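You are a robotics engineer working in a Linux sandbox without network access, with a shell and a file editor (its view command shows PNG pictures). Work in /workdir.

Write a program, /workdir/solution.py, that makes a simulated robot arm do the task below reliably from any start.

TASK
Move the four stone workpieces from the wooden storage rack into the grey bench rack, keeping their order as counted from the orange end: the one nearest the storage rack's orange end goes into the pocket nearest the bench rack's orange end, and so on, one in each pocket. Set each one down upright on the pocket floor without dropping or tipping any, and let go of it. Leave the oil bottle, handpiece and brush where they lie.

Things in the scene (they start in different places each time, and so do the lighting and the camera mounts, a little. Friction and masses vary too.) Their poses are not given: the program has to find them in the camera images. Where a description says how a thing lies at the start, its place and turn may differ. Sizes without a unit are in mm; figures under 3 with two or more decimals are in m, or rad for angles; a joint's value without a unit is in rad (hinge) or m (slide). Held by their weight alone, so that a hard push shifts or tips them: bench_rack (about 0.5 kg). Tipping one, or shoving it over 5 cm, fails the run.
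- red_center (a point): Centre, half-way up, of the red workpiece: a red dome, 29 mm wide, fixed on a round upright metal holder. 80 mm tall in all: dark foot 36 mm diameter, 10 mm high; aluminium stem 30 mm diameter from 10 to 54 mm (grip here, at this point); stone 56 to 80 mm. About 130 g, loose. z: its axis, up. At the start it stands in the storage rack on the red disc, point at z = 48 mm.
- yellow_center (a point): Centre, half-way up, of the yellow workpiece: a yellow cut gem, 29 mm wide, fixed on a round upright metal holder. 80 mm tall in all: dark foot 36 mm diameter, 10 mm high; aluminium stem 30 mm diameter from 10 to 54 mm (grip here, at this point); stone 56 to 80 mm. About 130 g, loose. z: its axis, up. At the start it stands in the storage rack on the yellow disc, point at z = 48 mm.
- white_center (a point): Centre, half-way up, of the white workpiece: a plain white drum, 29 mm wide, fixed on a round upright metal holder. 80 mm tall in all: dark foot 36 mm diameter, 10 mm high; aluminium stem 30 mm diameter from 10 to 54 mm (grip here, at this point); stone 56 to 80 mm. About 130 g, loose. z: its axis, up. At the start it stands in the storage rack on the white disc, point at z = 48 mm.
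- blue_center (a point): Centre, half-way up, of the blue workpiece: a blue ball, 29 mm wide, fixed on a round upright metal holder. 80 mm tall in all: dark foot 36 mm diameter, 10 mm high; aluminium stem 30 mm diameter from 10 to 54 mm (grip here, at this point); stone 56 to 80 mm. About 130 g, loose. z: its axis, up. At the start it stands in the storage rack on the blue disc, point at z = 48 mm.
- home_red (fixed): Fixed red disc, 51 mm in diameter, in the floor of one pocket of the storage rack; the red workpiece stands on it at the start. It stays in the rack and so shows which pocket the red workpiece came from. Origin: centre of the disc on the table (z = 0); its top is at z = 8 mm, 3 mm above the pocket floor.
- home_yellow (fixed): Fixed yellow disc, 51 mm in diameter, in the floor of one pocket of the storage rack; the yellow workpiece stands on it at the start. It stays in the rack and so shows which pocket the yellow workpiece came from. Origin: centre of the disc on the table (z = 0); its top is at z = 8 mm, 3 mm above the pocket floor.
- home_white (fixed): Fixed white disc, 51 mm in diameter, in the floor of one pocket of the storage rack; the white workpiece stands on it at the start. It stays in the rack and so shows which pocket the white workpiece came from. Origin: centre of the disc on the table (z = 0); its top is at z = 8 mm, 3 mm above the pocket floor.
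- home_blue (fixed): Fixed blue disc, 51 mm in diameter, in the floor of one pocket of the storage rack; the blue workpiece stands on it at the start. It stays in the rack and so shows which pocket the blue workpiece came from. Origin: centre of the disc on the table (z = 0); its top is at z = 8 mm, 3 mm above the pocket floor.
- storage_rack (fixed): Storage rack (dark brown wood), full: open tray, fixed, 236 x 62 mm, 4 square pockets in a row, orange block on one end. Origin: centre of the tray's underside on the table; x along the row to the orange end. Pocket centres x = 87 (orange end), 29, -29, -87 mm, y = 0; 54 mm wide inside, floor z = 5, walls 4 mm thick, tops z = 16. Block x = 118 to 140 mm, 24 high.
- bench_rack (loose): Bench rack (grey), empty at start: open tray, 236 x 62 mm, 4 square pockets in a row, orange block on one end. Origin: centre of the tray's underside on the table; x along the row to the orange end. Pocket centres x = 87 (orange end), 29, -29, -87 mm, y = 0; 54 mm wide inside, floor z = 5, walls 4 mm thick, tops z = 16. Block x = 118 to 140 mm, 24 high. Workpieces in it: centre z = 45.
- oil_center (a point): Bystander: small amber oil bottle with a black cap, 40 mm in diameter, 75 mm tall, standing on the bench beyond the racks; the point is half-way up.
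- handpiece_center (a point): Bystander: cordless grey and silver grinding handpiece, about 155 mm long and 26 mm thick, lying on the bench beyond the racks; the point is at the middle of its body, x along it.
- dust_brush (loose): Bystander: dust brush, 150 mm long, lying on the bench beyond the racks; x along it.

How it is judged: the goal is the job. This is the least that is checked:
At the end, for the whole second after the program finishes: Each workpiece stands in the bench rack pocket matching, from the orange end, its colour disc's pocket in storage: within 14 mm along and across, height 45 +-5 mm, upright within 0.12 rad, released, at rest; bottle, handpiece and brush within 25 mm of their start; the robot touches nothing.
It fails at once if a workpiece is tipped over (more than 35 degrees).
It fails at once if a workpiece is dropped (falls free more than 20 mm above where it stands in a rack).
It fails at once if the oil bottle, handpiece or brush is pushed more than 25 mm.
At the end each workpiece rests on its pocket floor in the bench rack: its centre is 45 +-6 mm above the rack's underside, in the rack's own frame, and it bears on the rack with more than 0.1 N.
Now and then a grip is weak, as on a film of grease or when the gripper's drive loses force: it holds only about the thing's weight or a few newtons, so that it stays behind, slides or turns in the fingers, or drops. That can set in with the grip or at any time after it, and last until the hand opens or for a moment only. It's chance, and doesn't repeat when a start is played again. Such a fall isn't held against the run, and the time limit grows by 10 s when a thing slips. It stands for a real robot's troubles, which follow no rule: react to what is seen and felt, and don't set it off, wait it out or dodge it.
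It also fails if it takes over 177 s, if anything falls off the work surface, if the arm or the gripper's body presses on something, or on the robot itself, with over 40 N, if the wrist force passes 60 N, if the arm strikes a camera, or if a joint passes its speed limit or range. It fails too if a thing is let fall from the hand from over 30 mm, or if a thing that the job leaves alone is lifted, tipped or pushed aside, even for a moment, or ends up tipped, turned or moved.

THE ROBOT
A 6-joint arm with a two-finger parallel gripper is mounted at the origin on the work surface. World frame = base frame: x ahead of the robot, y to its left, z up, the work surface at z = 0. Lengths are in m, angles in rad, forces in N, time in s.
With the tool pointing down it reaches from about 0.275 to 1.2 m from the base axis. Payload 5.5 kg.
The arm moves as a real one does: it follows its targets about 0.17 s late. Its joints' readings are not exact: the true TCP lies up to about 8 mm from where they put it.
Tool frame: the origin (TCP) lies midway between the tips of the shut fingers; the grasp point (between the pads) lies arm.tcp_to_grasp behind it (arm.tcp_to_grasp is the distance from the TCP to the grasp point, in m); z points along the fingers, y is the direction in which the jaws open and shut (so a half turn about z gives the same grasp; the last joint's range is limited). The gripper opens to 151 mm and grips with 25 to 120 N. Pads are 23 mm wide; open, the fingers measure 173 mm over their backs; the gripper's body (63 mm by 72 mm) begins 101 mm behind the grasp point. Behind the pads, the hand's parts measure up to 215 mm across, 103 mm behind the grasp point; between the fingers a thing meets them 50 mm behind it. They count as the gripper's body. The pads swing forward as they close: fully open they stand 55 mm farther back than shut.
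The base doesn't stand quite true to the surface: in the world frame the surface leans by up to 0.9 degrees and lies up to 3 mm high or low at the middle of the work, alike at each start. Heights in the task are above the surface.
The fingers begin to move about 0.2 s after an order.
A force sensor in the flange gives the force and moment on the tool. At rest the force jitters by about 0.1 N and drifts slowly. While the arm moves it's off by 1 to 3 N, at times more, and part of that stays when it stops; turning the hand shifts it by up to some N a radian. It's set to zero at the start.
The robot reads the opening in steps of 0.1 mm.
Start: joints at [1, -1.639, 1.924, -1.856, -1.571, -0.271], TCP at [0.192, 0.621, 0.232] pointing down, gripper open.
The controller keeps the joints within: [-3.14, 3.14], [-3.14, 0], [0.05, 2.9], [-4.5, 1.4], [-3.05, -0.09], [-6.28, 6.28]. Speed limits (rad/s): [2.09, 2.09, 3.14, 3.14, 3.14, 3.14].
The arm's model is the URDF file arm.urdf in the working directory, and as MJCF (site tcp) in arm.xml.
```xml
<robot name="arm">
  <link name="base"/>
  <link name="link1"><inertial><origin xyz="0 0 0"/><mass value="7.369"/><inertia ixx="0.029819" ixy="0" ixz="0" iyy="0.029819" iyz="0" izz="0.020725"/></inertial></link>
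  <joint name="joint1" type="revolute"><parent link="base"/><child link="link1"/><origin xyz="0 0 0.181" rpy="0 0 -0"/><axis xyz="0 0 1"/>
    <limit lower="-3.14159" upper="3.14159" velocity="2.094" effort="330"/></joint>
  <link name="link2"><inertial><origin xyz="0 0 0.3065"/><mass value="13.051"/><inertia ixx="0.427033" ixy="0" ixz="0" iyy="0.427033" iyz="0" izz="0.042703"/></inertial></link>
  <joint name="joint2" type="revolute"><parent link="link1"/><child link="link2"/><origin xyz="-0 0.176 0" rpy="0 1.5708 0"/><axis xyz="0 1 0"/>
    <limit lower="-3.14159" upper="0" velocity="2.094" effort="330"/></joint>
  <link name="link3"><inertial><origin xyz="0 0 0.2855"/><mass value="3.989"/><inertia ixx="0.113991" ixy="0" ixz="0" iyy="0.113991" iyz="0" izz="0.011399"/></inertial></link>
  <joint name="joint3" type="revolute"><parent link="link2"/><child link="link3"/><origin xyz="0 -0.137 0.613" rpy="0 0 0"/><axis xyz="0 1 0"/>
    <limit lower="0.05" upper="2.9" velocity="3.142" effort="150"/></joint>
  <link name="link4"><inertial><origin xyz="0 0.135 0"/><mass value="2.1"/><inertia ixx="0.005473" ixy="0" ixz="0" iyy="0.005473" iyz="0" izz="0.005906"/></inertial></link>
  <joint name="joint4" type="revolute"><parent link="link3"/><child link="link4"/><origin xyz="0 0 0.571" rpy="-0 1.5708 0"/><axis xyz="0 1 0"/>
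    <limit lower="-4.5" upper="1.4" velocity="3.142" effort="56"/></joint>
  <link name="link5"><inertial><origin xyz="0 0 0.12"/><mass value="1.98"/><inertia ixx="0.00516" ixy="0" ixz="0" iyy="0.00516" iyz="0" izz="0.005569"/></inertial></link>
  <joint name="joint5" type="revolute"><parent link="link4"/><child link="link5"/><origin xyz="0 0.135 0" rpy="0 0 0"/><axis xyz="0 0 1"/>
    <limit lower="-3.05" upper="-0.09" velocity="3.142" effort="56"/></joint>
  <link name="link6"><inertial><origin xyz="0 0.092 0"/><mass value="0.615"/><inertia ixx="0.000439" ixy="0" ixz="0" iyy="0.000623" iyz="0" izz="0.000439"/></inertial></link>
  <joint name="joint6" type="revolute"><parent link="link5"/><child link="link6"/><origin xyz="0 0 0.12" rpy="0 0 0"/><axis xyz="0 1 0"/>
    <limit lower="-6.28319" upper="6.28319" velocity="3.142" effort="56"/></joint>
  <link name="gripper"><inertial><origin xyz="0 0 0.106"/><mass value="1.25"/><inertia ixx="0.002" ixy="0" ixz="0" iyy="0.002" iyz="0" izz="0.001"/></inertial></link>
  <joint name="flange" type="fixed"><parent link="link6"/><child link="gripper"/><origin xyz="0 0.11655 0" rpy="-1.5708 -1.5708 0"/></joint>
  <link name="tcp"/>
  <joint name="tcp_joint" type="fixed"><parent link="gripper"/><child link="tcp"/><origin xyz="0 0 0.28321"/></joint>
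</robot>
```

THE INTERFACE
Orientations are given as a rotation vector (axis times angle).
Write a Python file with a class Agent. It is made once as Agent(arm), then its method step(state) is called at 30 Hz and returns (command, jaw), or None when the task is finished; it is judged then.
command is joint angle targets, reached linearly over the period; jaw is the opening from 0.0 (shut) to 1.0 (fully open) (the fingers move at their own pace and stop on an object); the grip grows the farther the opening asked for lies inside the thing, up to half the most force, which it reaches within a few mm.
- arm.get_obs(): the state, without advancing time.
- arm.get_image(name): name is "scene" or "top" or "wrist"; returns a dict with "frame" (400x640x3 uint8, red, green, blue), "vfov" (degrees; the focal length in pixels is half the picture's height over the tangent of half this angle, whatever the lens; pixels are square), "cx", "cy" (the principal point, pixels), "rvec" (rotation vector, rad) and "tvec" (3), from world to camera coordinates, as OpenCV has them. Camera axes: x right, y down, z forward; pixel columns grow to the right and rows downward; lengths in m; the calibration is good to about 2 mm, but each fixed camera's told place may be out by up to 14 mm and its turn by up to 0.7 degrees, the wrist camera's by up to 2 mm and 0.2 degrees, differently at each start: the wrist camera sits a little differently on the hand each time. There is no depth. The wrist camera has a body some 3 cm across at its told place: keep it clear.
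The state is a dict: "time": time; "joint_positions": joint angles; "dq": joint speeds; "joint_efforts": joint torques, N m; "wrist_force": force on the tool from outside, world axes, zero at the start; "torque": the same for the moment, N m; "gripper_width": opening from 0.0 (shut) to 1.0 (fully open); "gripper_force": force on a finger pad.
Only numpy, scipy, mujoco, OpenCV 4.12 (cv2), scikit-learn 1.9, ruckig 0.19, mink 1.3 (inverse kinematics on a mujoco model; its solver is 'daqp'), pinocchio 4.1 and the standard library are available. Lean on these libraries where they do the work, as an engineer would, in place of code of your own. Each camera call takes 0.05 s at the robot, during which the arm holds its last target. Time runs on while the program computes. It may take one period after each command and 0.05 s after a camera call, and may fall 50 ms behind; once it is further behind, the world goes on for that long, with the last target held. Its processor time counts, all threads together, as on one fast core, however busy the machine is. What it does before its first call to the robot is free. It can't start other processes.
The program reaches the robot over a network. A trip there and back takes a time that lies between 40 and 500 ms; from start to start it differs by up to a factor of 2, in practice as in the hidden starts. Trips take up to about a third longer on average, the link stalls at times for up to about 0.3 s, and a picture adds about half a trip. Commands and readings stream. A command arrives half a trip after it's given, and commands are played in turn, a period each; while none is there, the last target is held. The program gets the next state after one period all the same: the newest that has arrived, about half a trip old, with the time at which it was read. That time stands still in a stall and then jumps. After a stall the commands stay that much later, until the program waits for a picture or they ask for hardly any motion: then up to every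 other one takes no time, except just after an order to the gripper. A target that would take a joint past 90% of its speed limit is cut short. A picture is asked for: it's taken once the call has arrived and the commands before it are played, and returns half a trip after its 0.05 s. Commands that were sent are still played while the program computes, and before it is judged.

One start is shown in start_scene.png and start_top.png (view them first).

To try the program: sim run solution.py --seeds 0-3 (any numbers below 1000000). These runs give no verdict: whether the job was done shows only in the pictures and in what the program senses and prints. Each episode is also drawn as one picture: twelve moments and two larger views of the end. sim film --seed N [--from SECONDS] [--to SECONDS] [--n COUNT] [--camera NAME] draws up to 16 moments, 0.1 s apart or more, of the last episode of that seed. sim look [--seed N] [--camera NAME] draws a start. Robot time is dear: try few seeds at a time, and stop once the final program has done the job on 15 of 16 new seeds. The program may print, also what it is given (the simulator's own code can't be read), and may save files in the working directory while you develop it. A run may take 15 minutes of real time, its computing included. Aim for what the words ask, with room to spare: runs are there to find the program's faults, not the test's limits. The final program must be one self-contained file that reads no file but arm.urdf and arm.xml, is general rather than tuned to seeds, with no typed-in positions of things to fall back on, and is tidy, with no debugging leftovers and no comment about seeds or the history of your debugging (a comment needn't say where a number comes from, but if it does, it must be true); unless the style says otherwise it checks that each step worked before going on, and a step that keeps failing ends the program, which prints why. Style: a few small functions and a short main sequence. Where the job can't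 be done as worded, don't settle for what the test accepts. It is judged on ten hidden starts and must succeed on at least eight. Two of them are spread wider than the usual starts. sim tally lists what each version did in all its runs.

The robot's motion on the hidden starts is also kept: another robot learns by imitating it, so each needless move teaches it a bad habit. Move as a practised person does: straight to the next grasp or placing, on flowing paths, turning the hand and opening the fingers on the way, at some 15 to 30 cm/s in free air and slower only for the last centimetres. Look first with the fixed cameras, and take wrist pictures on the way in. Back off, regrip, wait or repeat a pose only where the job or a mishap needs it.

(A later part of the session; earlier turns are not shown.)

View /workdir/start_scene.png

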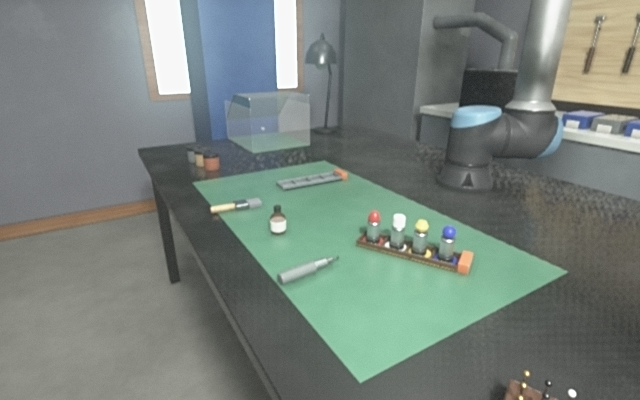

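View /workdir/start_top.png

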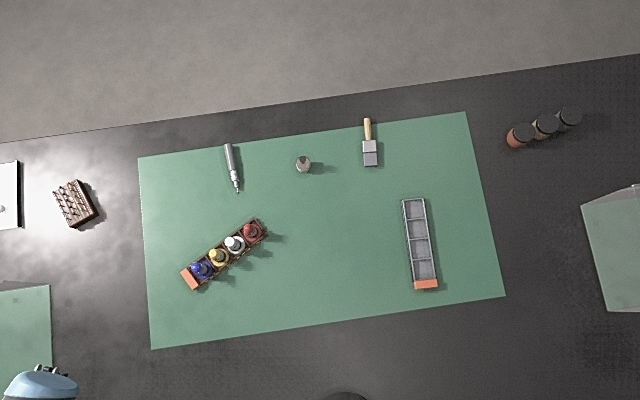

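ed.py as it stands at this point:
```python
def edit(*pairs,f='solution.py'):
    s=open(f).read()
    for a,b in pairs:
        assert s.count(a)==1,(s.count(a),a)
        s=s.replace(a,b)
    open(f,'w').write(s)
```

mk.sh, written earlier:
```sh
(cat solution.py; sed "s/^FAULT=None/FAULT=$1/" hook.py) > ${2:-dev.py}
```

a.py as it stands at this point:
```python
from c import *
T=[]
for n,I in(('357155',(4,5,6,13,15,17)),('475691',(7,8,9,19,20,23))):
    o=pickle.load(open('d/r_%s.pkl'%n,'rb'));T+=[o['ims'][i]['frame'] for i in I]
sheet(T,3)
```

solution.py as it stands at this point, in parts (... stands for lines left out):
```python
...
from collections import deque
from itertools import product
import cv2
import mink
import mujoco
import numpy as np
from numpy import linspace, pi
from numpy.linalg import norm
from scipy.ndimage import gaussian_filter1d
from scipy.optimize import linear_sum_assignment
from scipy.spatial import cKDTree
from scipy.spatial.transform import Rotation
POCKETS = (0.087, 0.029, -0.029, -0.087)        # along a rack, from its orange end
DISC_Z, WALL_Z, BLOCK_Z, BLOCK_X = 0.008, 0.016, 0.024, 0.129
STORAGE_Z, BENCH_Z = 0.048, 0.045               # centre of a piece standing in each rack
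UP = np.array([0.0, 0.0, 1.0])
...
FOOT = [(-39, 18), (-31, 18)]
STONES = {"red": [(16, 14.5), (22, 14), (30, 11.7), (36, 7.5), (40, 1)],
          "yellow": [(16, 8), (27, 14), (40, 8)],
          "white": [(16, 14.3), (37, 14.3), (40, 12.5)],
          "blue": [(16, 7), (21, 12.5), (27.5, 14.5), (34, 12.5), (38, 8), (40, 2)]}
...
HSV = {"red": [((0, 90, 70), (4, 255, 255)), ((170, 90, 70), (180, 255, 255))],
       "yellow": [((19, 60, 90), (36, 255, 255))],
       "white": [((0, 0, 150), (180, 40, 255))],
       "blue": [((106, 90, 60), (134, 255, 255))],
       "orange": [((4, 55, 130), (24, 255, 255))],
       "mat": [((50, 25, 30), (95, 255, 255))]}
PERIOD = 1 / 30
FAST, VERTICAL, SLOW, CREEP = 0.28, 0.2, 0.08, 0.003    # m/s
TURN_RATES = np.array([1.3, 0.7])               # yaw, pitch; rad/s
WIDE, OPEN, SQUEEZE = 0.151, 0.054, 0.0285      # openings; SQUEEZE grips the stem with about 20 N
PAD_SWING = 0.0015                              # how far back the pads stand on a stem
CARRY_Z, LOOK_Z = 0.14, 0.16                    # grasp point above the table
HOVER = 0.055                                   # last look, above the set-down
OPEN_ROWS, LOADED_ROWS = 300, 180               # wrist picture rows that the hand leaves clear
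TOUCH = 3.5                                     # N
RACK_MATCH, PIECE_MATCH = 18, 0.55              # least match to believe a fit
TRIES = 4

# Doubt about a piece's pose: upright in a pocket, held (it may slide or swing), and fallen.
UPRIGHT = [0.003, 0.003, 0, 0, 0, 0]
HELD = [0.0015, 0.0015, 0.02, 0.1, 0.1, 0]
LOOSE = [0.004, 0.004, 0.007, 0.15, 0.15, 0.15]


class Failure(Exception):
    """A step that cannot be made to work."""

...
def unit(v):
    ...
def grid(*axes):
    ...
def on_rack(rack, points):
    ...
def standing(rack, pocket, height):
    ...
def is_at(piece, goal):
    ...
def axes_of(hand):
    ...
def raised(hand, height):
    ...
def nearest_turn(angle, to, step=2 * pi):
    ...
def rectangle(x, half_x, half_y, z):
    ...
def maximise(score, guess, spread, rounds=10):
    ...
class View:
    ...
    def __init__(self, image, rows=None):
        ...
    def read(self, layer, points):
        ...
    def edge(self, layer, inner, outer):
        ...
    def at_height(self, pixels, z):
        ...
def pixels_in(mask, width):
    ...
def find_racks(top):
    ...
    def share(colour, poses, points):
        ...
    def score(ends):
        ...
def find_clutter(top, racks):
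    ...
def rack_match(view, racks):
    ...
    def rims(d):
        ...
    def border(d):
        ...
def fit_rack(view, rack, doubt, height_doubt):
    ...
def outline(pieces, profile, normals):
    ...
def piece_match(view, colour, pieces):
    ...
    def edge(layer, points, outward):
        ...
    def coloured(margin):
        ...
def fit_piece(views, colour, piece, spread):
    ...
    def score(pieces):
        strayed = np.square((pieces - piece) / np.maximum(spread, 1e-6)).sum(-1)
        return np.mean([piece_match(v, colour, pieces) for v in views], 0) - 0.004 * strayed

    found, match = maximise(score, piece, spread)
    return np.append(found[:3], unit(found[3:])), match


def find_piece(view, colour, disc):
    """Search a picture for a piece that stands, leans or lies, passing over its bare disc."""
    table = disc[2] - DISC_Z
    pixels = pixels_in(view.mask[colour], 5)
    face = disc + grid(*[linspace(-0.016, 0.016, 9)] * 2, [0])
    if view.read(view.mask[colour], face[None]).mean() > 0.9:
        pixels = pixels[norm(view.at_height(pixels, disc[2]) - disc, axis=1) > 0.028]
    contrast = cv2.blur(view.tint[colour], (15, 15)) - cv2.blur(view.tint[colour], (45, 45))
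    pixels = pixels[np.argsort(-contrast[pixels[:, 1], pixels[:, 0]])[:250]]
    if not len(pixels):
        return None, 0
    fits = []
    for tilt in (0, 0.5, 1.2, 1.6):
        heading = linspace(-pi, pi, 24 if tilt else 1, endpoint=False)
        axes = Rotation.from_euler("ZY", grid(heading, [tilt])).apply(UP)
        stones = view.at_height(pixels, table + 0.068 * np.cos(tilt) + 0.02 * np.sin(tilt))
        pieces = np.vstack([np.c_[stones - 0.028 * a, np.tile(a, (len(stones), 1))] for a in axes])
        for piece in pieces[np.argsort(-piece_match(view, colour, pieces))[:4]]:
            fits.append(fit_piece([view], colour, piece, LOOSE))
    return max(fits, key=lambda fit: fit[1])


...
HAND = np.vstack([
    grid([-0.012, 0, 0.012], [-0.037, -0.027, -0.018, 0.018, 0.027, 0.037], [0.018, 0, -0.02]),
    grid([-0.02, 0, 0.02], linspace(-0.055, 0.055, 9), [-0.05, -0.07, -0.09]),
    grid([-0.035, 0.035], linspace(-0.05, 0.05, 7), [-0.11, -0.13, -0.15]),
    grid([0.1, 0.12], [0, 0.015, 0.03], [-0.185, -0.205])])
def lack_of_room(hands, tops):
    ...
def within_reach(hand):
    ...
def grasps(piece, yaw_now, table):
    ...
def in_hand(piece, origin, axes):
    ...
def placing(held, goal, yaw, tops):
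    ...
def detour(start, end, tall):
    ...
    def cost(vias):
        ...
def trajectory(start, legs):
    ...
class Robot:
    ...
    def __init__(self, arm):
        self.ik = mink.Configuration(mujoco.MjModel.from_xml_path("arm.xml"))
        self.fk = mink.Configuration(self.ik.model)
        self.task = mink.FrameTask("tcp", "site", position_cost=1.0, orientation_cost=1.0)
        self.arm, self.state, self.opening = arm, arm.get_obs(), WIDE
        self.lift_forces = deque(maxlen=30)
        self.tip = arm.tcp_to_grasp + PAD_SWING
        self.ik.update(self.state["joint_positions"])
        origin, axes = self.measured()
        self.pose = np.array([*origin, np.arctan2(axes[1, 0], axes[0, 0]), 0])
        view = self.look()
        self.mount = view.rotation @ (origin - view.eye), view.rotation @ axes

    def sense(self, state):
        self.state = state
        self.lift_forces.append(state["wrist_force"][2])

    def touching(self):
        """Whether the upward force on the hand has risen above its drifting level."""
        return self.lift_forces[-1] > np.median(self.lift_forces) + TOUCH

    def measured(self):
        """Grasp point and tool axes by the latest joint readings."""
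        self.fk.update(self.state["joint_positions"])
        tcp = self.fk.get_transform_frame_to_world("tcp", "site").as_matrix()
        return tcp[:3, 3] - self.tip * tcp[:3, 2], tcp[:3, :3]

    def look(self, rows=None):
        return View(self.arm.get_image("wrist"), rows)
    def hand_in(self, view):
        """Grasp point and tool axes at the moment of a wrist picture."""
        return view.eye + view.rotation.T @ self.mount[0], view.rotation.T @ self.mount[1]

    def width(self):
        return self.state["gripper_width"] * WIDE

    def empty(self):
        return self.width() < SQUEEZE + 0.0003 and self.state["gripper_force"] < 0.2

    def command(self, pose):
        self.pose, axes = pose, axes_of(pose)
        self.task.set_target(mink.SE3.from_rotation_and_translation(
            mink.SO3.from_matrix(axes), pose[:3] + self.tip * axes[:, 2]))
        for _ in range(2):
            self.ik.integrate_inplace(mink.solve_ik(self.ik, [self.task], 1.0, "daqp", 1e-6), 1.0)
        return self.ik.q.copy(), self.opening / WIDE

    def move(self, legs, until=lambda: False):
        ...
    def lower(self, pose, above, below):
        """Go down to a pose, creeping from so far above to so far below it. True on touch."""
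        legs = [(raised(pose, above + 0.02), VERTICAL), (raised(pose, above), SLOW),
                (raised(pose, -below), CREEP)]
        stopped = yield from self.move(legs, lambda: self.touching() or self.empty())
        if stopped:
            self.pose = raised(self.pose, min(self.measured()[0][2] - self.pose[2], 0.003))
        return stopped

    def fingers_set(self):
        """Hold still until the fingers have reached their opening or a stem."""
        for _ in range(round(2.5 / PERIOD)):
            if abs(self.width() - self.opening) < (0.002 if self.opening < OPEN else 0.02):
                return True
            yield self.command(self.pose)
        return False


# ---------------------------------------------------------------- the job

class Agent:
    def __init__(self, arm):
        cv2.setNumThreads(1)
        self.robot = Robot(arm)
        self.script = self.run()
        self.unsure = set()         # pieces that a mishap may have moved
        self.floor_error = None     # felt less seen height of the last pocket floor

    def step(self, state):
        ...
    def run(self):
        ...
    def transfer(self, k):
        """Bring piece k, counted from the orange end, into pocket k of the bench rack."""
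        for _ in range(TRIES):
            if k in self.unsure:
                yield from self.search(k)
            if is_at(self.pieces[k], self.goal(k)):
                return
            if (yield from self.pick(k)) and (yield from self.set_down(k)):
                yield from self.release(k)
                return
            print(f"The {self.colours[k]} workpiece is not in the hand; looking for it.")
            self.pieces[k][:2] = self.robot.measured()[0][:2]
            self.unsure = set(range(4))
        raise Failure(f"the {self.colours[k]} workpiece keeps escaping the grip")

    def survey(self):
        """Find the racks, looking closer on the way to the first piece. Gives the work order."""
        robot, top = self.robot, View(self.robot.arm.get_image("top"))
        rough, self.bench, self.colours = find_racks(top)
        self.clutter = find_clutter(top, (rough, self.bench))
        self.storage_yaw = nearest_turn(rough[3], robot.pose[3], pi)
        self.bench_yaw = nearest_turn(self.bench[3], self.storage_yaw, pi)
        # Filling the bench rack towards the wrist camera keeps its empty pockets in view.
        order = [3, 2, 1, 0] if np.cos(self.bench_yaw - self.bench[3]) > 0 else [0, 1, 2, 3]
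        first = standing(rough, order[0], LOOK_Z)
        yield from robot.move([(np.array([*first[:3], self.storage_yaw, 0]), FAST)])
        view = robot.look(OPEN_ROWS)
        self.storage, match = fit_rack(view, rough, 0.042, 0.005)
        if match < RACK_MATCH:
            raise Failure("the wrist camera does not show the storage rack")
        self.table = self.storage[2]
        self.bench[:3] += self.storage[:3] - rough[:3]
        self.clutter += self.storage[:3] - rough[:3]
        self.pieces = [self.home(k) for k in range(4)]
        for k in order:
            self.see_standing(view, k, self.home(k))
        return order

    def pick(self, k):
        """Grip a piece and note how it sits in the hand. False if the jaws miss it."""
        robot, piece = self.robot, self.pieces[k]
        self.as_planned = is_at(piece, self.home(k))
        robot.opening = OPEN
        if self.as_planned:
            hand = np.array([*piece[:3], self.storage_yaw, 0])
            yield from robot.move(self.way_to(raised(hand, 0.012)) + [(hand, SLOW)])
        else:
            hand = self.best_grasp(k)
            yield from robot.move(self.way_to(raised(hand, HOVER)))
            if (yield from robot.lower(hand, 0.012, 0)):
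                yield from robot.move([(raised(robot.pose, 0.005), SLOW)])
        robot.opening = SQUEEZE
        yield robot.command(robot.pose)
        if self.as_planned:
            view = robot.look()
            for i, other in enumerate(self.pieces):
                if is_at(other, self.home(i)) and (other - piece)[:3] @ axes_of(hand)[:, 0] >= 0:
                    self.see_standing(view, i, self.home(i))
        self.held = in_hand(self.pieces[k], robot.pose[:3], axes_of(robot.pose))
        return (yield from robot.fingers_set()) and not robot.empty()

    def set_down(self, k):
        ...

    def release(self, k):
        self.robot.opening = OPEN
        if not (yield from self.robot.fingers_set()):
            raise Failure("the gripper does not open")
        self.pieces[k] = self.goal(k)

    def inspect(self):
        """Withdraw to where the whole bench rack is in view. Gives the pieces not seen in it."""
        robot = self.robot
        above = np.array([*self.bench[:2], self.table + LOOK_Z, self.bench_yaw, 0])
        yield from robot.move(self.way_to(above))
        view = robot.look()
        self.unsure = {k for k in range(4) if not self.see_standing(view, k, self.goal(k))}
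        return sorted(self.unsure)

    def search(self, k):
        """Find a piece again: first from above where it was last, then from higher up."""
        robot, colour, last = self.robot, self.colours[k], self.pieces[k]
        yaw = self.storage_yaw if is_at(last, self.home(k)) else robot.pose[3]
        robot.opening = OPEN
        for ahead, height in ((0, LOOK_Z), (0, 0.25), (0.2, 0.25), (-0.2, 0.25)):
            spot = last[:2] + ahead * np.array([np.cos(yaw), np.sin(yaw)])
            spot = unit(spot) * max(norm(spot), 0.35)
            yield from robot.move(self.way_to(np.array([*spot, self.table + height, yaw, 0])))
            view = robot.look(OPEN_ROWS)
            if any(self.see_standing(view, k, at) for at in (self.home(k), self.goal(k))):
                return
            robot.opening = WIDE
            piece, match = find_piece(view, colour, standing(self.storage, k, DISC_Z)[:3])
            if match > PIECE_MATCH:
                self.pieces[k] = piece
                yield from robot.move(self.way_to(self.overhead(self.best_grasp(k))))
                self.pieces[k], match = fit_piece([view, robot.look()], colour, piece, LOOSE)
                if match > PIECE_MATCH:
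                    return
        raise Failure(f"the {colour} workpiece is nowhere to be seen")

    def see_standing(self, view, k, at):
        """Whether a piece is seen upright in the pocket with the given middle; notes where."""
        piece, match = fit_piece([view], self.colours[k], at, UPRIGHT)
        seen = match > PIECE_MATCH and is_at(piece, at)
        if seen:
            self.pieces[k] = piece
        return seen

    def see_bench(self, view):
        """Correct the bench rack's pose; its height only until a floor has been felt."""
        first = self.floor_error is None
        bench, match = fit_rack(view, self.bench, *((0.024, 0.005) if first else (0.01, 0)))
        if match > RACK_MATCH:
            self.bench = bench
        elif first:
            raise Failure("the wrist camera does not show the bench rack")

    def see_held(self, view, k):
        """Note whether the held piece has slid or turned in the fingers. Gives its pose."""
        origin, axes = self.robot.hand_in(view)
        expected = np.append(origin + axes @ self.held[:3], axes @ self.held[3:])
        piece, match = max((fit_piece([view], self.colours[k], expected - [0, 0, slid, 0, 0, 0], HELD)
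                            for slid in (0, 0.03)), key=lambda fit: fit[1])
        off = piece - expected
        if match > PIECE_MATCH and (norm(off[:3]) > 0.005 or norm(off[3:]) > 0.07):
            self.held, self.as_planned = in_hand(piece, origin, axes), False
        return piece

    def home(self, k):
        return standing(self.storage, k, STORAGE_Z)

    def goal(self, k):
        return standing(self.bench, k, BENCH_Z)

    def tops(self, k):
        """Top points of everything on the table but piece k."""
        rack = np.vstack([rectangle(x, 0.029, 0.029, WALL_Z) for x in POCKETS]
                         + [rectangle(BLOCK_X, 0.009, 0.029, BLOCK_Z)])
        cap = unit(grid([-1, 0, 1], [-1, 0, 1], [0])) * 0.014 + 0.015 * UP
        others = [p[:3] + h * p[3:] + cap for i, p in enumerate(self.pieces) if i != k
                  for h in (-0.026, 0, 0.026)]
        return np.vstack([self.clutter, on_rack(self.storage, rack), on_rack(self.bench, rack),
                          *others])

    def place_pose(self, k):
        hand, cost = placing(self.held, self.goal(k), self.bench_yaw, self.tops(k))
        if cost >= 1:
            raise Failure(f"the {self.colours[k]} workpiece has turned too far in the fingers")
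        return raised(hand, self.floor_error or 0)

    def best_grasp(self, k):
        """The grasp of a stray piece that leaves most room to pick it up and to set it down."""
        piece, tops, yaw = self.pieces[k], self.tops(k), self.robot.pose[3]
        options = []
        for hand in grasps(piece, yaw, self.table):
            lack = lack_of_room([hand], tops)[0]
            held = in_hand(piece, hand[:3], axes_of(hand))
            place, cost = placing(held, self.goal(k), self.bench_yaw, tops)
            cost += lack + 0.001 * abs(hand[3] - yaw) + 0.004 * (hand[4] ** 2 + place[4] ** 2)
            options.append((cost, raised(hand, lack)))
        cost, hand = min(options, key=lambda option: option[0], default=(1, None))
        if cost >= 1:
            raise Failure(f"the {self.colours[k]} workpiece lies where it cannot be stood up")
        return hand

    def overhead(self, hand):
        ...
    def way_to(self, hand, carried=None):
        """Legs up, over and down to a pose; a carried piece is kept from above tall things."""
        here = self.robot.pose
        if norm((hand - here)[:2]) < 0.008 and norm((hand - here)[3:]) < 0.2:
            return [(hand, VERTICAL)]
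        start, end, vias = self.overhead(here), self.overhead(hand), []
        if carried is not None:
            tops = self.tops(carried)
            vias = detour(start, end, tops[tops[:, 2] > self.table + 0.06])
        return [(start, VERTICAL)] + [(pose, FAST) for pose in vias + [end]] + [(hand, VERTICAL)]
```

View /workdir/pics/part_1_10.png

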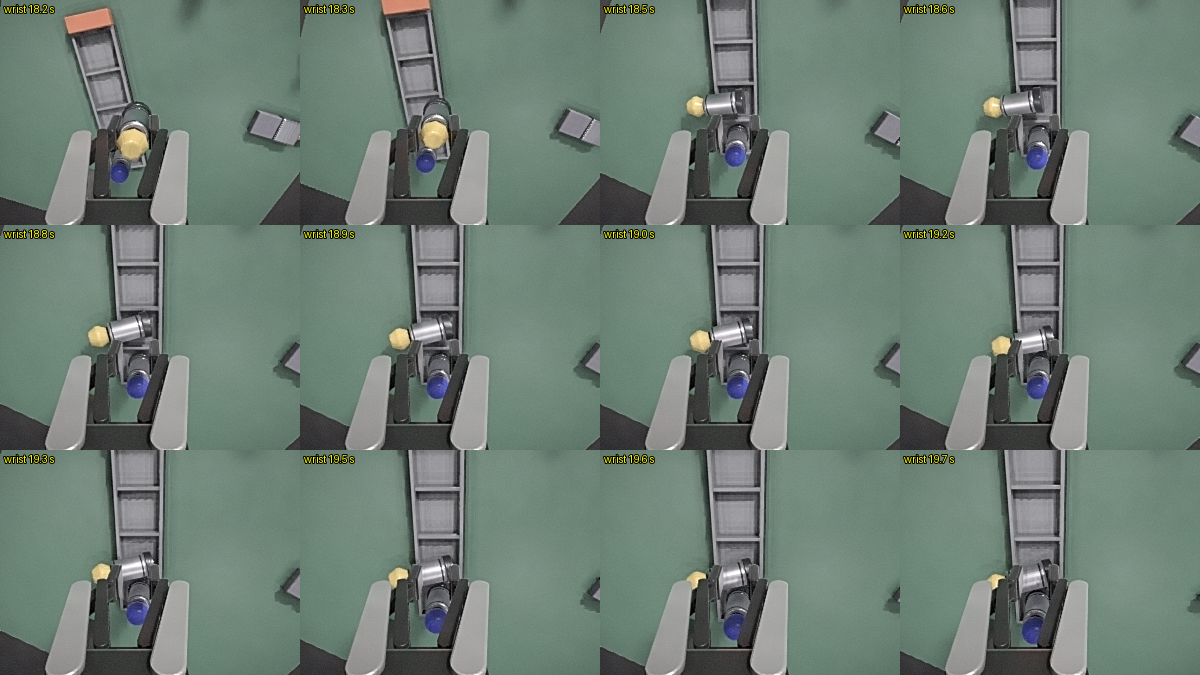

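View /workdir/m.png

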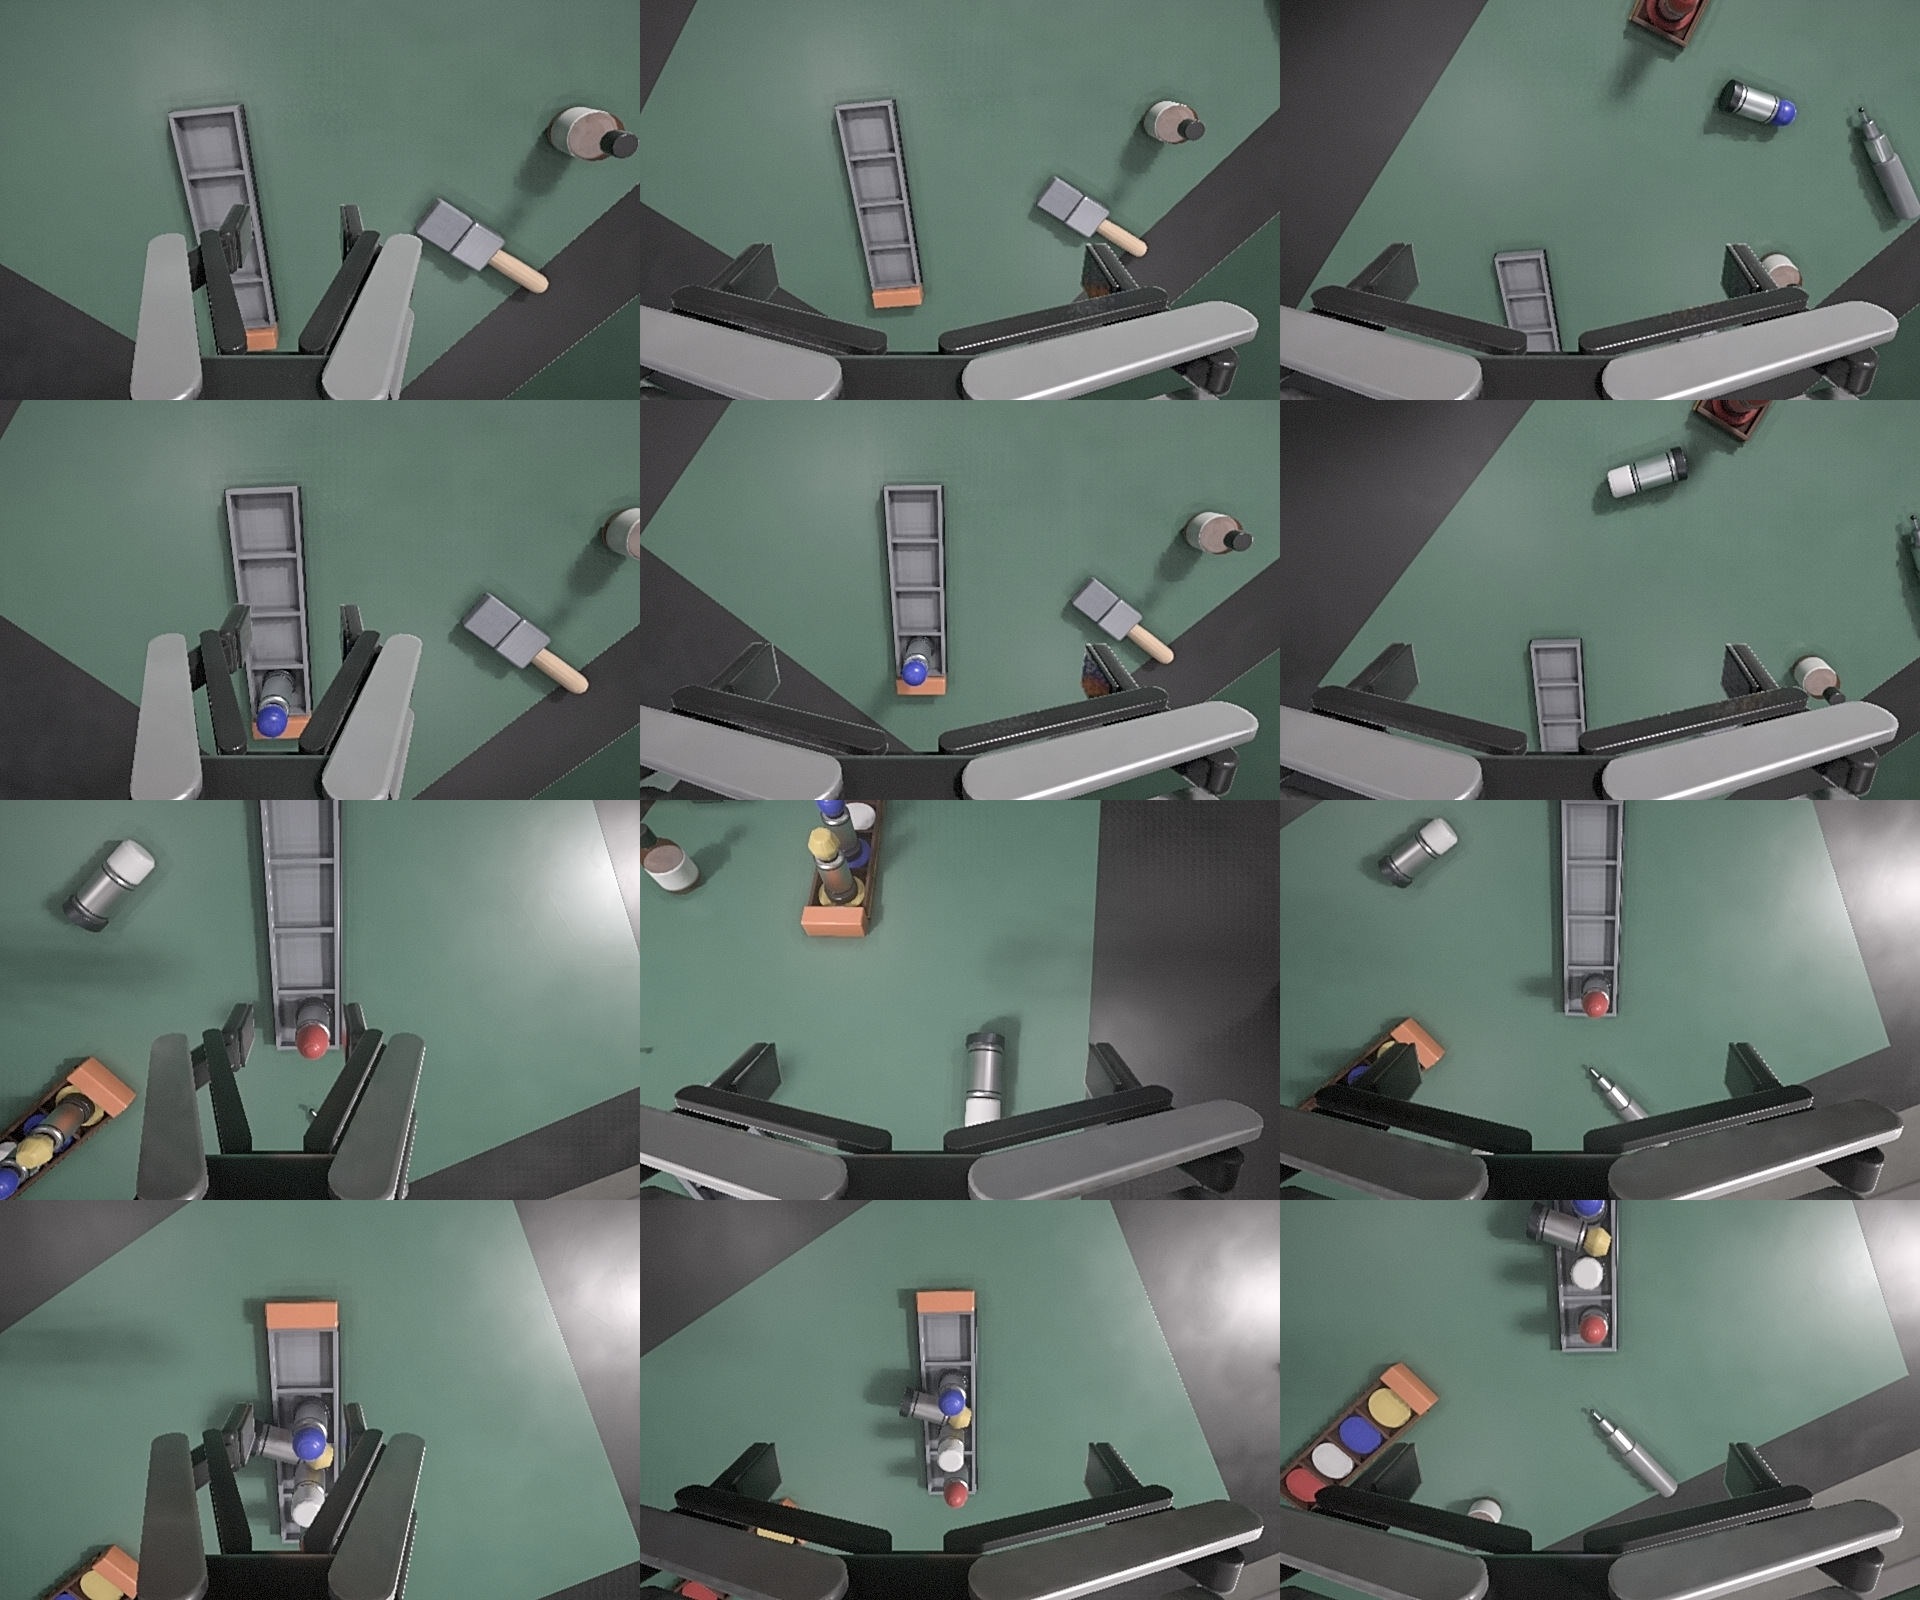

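```bash
cd /workdir; python - <<'E'
from ed import edit
s=open('solution.py').read()
def between(a,b): return s[s.index(a):s.index(b)]
edit(
('''# Doubt about a piece's pose: upright in a pocket, held (it may slide or swing), and fallen.
UPRIGHT = [0.003, 0.003, 0, 0, 0, 0]
''','''# Doubt about a piece's pose: upright on its disc, in a pocket but perhaps leaning on a wall,
# held (it may slide or swing), and fallen.
UPRIGHT = [0.003, 0.003, 0, 0, 0, 0]
LEANING = [0.004, 0.004, 0, 0.1, 0.1, 0]
'''),
(between('def find_piece','    contrast = cv2'),'''def find_piece(view, colour, disc, tall):
    """Search a picture for a piece that stands, leans or lies. Gives pose, match.

    Its bare disc and the other things, given by their tall points, are not to be taken for it."""
    table, others = disc[2] - DISC_Z, cKDTree(tall[:, :2])
    pixels = pixels_in(view.mask[colour], 5)
    face = disc + grid(*[linspace(-0.016, 0.016, 9)] * 2, [0])
    if view.read(view.mask[colour], face[None]).mean() > 0.9:
        pixels = pixels[norm(view.at_height(pixels, disc[2]) - disc, axis=1) > 0.028]
'''),
('''        for piece in pieces[np.argsort(-piece_match(view, colour, pieces))[:4]]:
            fits.append(fit_piece([view], colour, piece, LOOSE))
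''','''        for guess in pieces[np.argsort(-piece_match(view, colour, pieces))[:4]]:
            piece, match = fit_piece([view], colour, guess, LOOSE)
            taken = others.query(piece[:2] + 0.014 * piece[3:5])[0] < 0.01
            fits.append((piece, match - 0.15 * taken))
'''),
('''        self.lift_forces = deque(maxlen=30)
''','''        self.lift_forces, self.last_gripping = deque(maxlen=30), None
'''),
('origin, axes = self.measured()','origin, axes = self.hand_at(self.state)'),
('''        self.lift_forces.append(state["wrist_force"][2])
''','''        self.lift_forces.append(state["wrist_force"][2])
        if self.gripping():
            self.last_gripping = state
'''),
('''    def measured(self):
        """Grasp point and tool axes by the latest joint readings."""
        self.fk.update(self.state["joint_positions"])''','''    def hand_at(self, state):
        """Grasp point and tool axes by the joint readings of a state."""
        self.fk.update(state["joint_positions"])'''),
(between('    def empty(self)','    def command'),'''    def gripping(self):
        return self.state["gripper_force"] > 0.2

    def empty(self):
        return self.opening == SQUEEZE and not self.gripping()

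'''),
(between('        if stopped:','# ---------------------------------------------------------------- the job'),'''        if stopped:
            overshoot = self.hand_at(self.state)[0][2] - self.pose[2]
            self.pose = raised(self.pose, min(overshoot, 0.003))
        return stopped

    def wait_for(self, done, what):
        """Hold still until the fingers have done what they were told."""
        for _ in range(round(3 / PERIOD)):
            if done():
                return
            yield self.command(self.pose)
        raise Failure(f"the gripper does not {what}")


'''),
('''        self.floor_error = None ''','''        self.bench_seen = False     # by the wrist camera
        self.floor_error = None '''),
('''            self.pieces[k][:2] = self.robot.measured()[0][:2]
            self.unsure = set(range(4))
''','''            if self.robot.last_gripping:
                self.pieces[k][:2] = self.robot.hand_at(self.robot.last_gripping)[0][:2]
            self.unsure.add(k)
'''),
('''        robot.opening = SQUEEZE
''','''        robot.opening, robot.last_gripping = SQUEEZE, None
'''),
(between('        return (yield from robot.fingers_set())','    def inspect'),'''        yield from robot.wait_for(lambda: robot.state["gripper_force"] > 10
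                                  or robot.width() < (STEM if robot.gripping() else SQUEEZE) + 3e-4,
                                  "close")
        return robot.gripping() and robot.width() < STEM + 0.01

    def set_down(self, k):
        """Carry the held piece over and lower it onto its pocket floor. False if it is lost."""
        robot = self.robot
        for _ in range(TRIES):
            way = self.way_to(raised(self.place_pose(k), HOVER), carried=k)
            if not (yield from robot.move(way, robot.empty)) and (yield from self.seat(k)):
                return True
            if robot.empty():
                return False
        raise Failure(f"the {self.colours[k]} workpiece does not reach its pocket floor")

    def seat(self, k):
        """From above the pocket: look, line up and lower. True once the piece is on the floor."""
        robot, view = self.robot, self.robot.look()
        self.see_bench(View(view.image, LOADED_ROWS))
        unseen = self.see_held(view, k) is None
        yield robot.command(robot.pose)         # brings readings as new as the picture
        hand = self.place_pose(k)
        height = robot.pose[2] - hand[2]
        if robot.empty() or norm((hand - robot.pose)[3:]) > 0.2 or height < 0.02:
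            return False
        sure = self.as_planned and self.floor_error is not None
        margin = height - 0.02 if unseen else 0.002 if sure else 0.005
        touched = yield from robot.lower(hand, margin, 0.005 if sure else 0.008)
        if robot.empty():
            return False
        early = robot.pose[2] - hand[2]
        if touched and self.as_planned and abs(early) < (0.003 if sure else 0.007):
            self.floor_error = (self.floor_error or 0) + early
            return True
        piece = self.see_held(robot.look(), k)
        return piece is not None and is_at(piece, self.goal(k))

    def release(self, k):
        self.robot.opening = OPEN
        yield from self.robot.wait_for(lambda: self.robot.width() > STEM + 0.007, "open")
        self.pieces[k] = self.goal(k)

'''),
('if not self.see_standing(view, k, self.goal(k))}','if not self.see_standing(view, k, self.goal(k))}'),
(between('    def search(self','    def home(self'),'''    def search(self, k):
        """Find a piece again: first from above where it was last, then from higher up."""
        robot, last = self.robot, self.pieces[k]
        yaw = self.storage_yaw if is_at(last, self.home(k)) else robot.pose[3]
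        robot.opening = OPEN
        for ahead, height in ((0, LOOK_Z), (0.08, 0.25), (0.25, 0.25), (-0.2, 0.25)):
            spot = last[:2] + ahead * np.array([np.cos(yaw), np.sin(yaw)])
            spot = unit(spot) * max(norm(spot), 0.35)
            yield from robot.move(self.way_to(np.array([*spot, self.table + height, yaw, 0])))
            view = robot.look(OPEN_ROWS)
            if any(self.see_standing(view, k, at) for at in (self.home(k), self.goal(k))):
                return
            robot.opening, self.unsure = WIDE, set(range(4))
            if (yield from self.close_in(view, k)):
                return
        raise Failure(f"the {self.colours[k]} workpiece is nowhere to be seen")

    def close_in(self, view, k):
        """Move towards a stray piece until two pictures running agree on its pose."""
        robot, colour = self.robot, self.colours[k]
        disc = standing(self.storage, k, DISC_Z)[:3]
        for _ in range(TRIES):
            piece, match = find_piece(view, colour, disc, self.tall(k))
            if match < PIECE_MATCH:
                break
            self.pieces[k] = piece
            hand, _ = self.best_grasp(k)
            hand[:3] -= 0.08 * axes_of(hand)[:, 2]
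            yield from robot.move(self.way_to(self.overhead(hand)))
            views = view, robot.look(OPEN_ROWS)
            self.pieces[k], _ = fit_piece(views, colour, piece, LOOSE)
            if all(piece_match(v, colour, self.pieces[k][None]) > PIECE_MATCH for v in views):
                return True
            view = views[1]
        return False

    def see_standing(self, view, k, at, doubt=LEANING):
        """Whether a piece is seen upright in the pocket with the given middle; notes where."""
        piece, match = fit_piece([view], self.colours[k], at, doubt)
        seen = match > PIECE_MATCH and is_at(piece, at)
        if seen:
            self.pieces[k] = piece
        return seen

    def see_bench(self, view):
        """Correct the bench rack's pose; its height only by the first picture, which shows most."""
        doubts = (0.01, 0) if self.bench_seen else (0.024, 0.005)
        bench, match = fit_rack(view, self.bench, *doubts)
        if match > RACK_MATCH:
            self.bench, self.bench_seen = bench, True
        elif not self.bench_seen:
            raise Failure("the wrist camera does not show the bench rack")

    def see_held(self, view, k):
        """Note whether the held piece has slid or turned. Gives its pose, or None if unseen."""
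        origin, axes = self.robot.hand_in(view)
        expected = np.append(origin + axes @ self.held[:3], axes @ self.held[3:])
        guesses = [expected - [0, 0, slid, 0, 0, 0] for slid in (0, 0.03)]
        piece, match = max((fit_piece([view], self.colours[k], guess, HELD) for guess in guesses),
                           key=lambda fit: fit[1])
        if match < PIECE_MATCH:
            return None
        off = piece - expected
        if norm(off[:3]) > 0.005 or norm(off[3:]) > 0.08:
            self.held, self.as_planned = in_hand(piece, origin, axes), False
        return piece

'''),
('self.see_standing(view, k, self.home(k))','self.see_standing(view, k, self.home(k), UPRIGHT)'),
('self.see_standing(view, i, self.home(i))','self.see_standing(view, i, self.home(i), UPRIGHT)'),
('''    def place_pose''','''    def tall(self, k):
        tops = self.tops(k)
        return tops[tops[:, 2] > self.table + 0.06]

    def place_pose'''),
('''        """The grasp of a stray piece that leaves most room to pick it up and to set it down."""''','''        """The grasp of a stray piece with most room to pick it up and to set it down.

        Gives the hand pose, and how far things in the way have forced it up."""'''),
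('''raised(hand, lack)))
        cost, hand = min(options, key=lambda option: option[0], default=(1, None))''','''raised(hand, lack), lack))
        cost, hand, lack = min(options, key=lambda option: option[0], default=(1, None, 0))'''),
('''cannot be stood up")
        return hand''','''cannot be stood up")
        return hand, lack'''),
('''            hand = self.best_grasp(k)
''','''            hand, lack = self.best_grasp(k)
            if lack > 0.022:
                raise Failure(f"there is no room for the fingers by the {self.colours[k]} piece")
'''),
('''            tops = self.tops(carried)
            vias = detour(start, end, tops[tops[:, 2] > self.table + 0.06])''','''            vias = detour(start, end, self.tall(carried))'''),
('''UP = np''','''STEM = 0.030                                    # diameter
UP = np'''),
)
E
cat > c2.py <<'E'
import solution
from solution import *
exec(open('c.py').read().split('\n',3)[3])
E
cat > a.py <<'E'
from c2 import *
for n in ('117705','698247','357155'):
    o=pickle.load(open('d/r_%s.pkl'%n,'rb'));v=View(o['ims'][-1])
    for k in range(4):
        g=standing(o['bench'],k,BENCH_Z);p,m=fit_piece([v],o['colours'][k],g,LEANING);print(p-g,round(m,2))
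for S,B,ims,log in G('d/p[23]*'):
    cols=find_racks(View(ims[0][1]))[2]
    for tag,im,pose,st in ims:
        if tag[0] in 'SD':print(tag,[(cols[k],round(float(fit_piece([View(im,300)],cols[k],standing(S,k,.048),LEANING)[1]),2)) for k in range(4)])
E
python a.py; sh mk.sh "(2,(0.3,2.6),[2,2,3],1)" inject.py; sim run inject.py --seeds 11-13;  sh mk.sh "(2,(0.9,2.2),[20],0)" inject.py; sim run inject.py --seeds 10
```

```text
[ 0.001 -0.003 -0.000 -0.015  0.013 -0.000] 0.84
[ 0.001 -0.002 -0.000 -0.018  0.013 -0.000] 0.83
[ 0.001 -0.001  0.000 -0.032  0.019 -0.001] 0.81
[-0.000  0.000  0.000  0.009 -0.058 -0.002] 0.72
[-0.002  0.002 -0.000  0.006 -0.025 -0.000] 0.84
[ 0.000 -0.003 -0.000 -0.008  0.000 -0.000] 0.78
[-0.000 -0.003  0.000 -0.015  0.009 -0.000] 0.82
[ 0.000 -0.004  0.000 -0.021  0.020 -0.000] 0.76
[ 0.002  0.003  0.000 -0.235 -0.013 -0.028] 0.74
[-0.003  0.004 -0.000 -0.017 -0.012 -0.000] 0.87
[ 0.001 -0.001 -0.000 -0.011 -0.009 -0.000] 0.77
[ 0.002  0.001 -0.000 -0.074 -0.139 -0.012] 0.73
S [('red', 0.59), ('yellow', 0.67), ('white', 0.51), ('blue', 0.1)]
S [('red', 0.38), ('yellow', 0.69), ('white', 0.84), ('blue', 0.56)]
S [('red', 0.21), ('yellow', 0.36), ('white', 0.75), ('blue', 0.69)]
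S [('red', 0.13), ('yellow', 0.18), ('white', 0.35), ('blue', 0.73)]
S [('white', 0.83), ('yellow', 0.78), ('blue', 0.39), ('red', 0.13)]
S [('white', 0.1), ('yellow', 0.65), ('blue', 0.69), ('red', 0.73)]
S [('white', 0.6), ('yellow', 0.81), ('blue', 0.76), ('red', 0.42)]
S [('white', 0.59), ('yellow', 0.46), ('blue', 0.78), ('red', 0.74)]
S [('white', 0.1), ('yellow', 0.41), ('blue', 0.51), ('red', 0.71)]
S [('red', 0.65), ('yellow', 0.77), ('blue', 0.54), ('white', 0.1)]
D0 [('red', 0.43), ('yellow', 0.86), ('blue', 0.82), ('white', 0.85)]
D0 [('red', 0.37), ('yellow', 0.86), ('blue', 0.83), ('white', 0.89)]
S [('red', 0.46), ('yellow', 0.76), ('blue', 0.66), ('white', 0.77)]
D1 [('red', 0.21), ('yellow', 0.15), ('blue', 0.35), ('white', 0.88)]
D1 [('red', 0.19), ('yellow', 0.21), ('blue', 0.8), ('white', 0.66)]
S [('red', 0.37), ('yellow', 0.39), ('blue', 0.81), ('white', 0.91)]
D2 [('red', 0.1), ('yellow', 0.1), ('blue', 0.1), ('white', 0.1)]
D2 [('red', 0.1), ('yellow', 0.1), ('blue', 0.1), ('white', 0.1)]
S [('red', 0.12), ('yellow', 0.28), ('blue', 0.52), ('white', 0.9)]
D3 [('red', 0.35), ('yellow', 0.37), ('blue', 0.45), ('white', 0.54)]
D3 [('red', 0.27), ('yellow', 0.3), ('blue', 0.41), ('white', 0.54)]
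seed 11: ran (54.4 s, 0.13 s of it while the program computed)
  peaks (forces smoothed over 0.04 s; joint_speed as a share of its limit): {'wrist_N': 16.79, 'joint_speed': 0.28}
  printed:
    inject white at 16.0 + 2.03 2
    22.9 set_down white True planned=False fe=-0.9 pose=[543.9, -273.4, 56.6, 817.4, -0.4]
    inject red at 27.5 + 1.73 2
    34.2 set_down red True planned=False fe=-0.9 pose=[584.5, -229.9, 56.9, 817.4, 32.6]
    Stopped: the workpieces are not all seen in their pockets.
    d/r_129124.pkl
seed 12: ran (59.13 s, 0.16 s of it while the program computed)
  peaks (forces smoothed over 0.04 s; joint_speed as a share of its limit): {'wrist_N': 23.41, 'joint_speed': 0.37}
  printed:
    inject blue at 7.0 + 0.37 2
    inject red at 36.7 + 1.67 2
    43.5 set_down red True planned=False fe=-0.3 pose=[566.2, 236.9, 53.9, 715.9, 35.6]
    Stopped: the workpieces are not all seen in their pockets.
    d/r_815353.pkl
seed 13: ran (49.03 s, 0.16 s of it while the program computed)
  peaks (forces smoothed over 0.04 s; joint_speed as a share of its limit): {'wrist_N': 52.84, 'joint_speed': 0.31}
  printed:
    inject yellow at 15.0 + 1.7 2
    inject white at 23.4 + 1.13 2
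    Stopped: the workpieces are not all seen in their pockets.
    d/r_992501.pkl
seed 11 drawn, picture: /workdir/pics/film_26_11.png
seed 12 drawn, picture: /workdir/pics/film_26_12.png
seed 13 drawn, picture: /workdir/pics/film_26_13.png
3 run
seed 10: ran (23.47 s, 0.48 s of it while the program computed)
  peaks (forces smoothed over 0.04 s; joint_speed as a share of its limit): {'wrist_N': 11.91, 'joint_speed': 0.43}
  printed:
    inject yellow at 15.9 + 1.97 20
    The yellow workpiece is not in the hand; looking for it.
    Stopped: there is no room for the fingers by the yellow piece.
    d/r_811347.pkl
seed 10 drawn, picture: /workdir/pics/film_27_10.png
1 run
```

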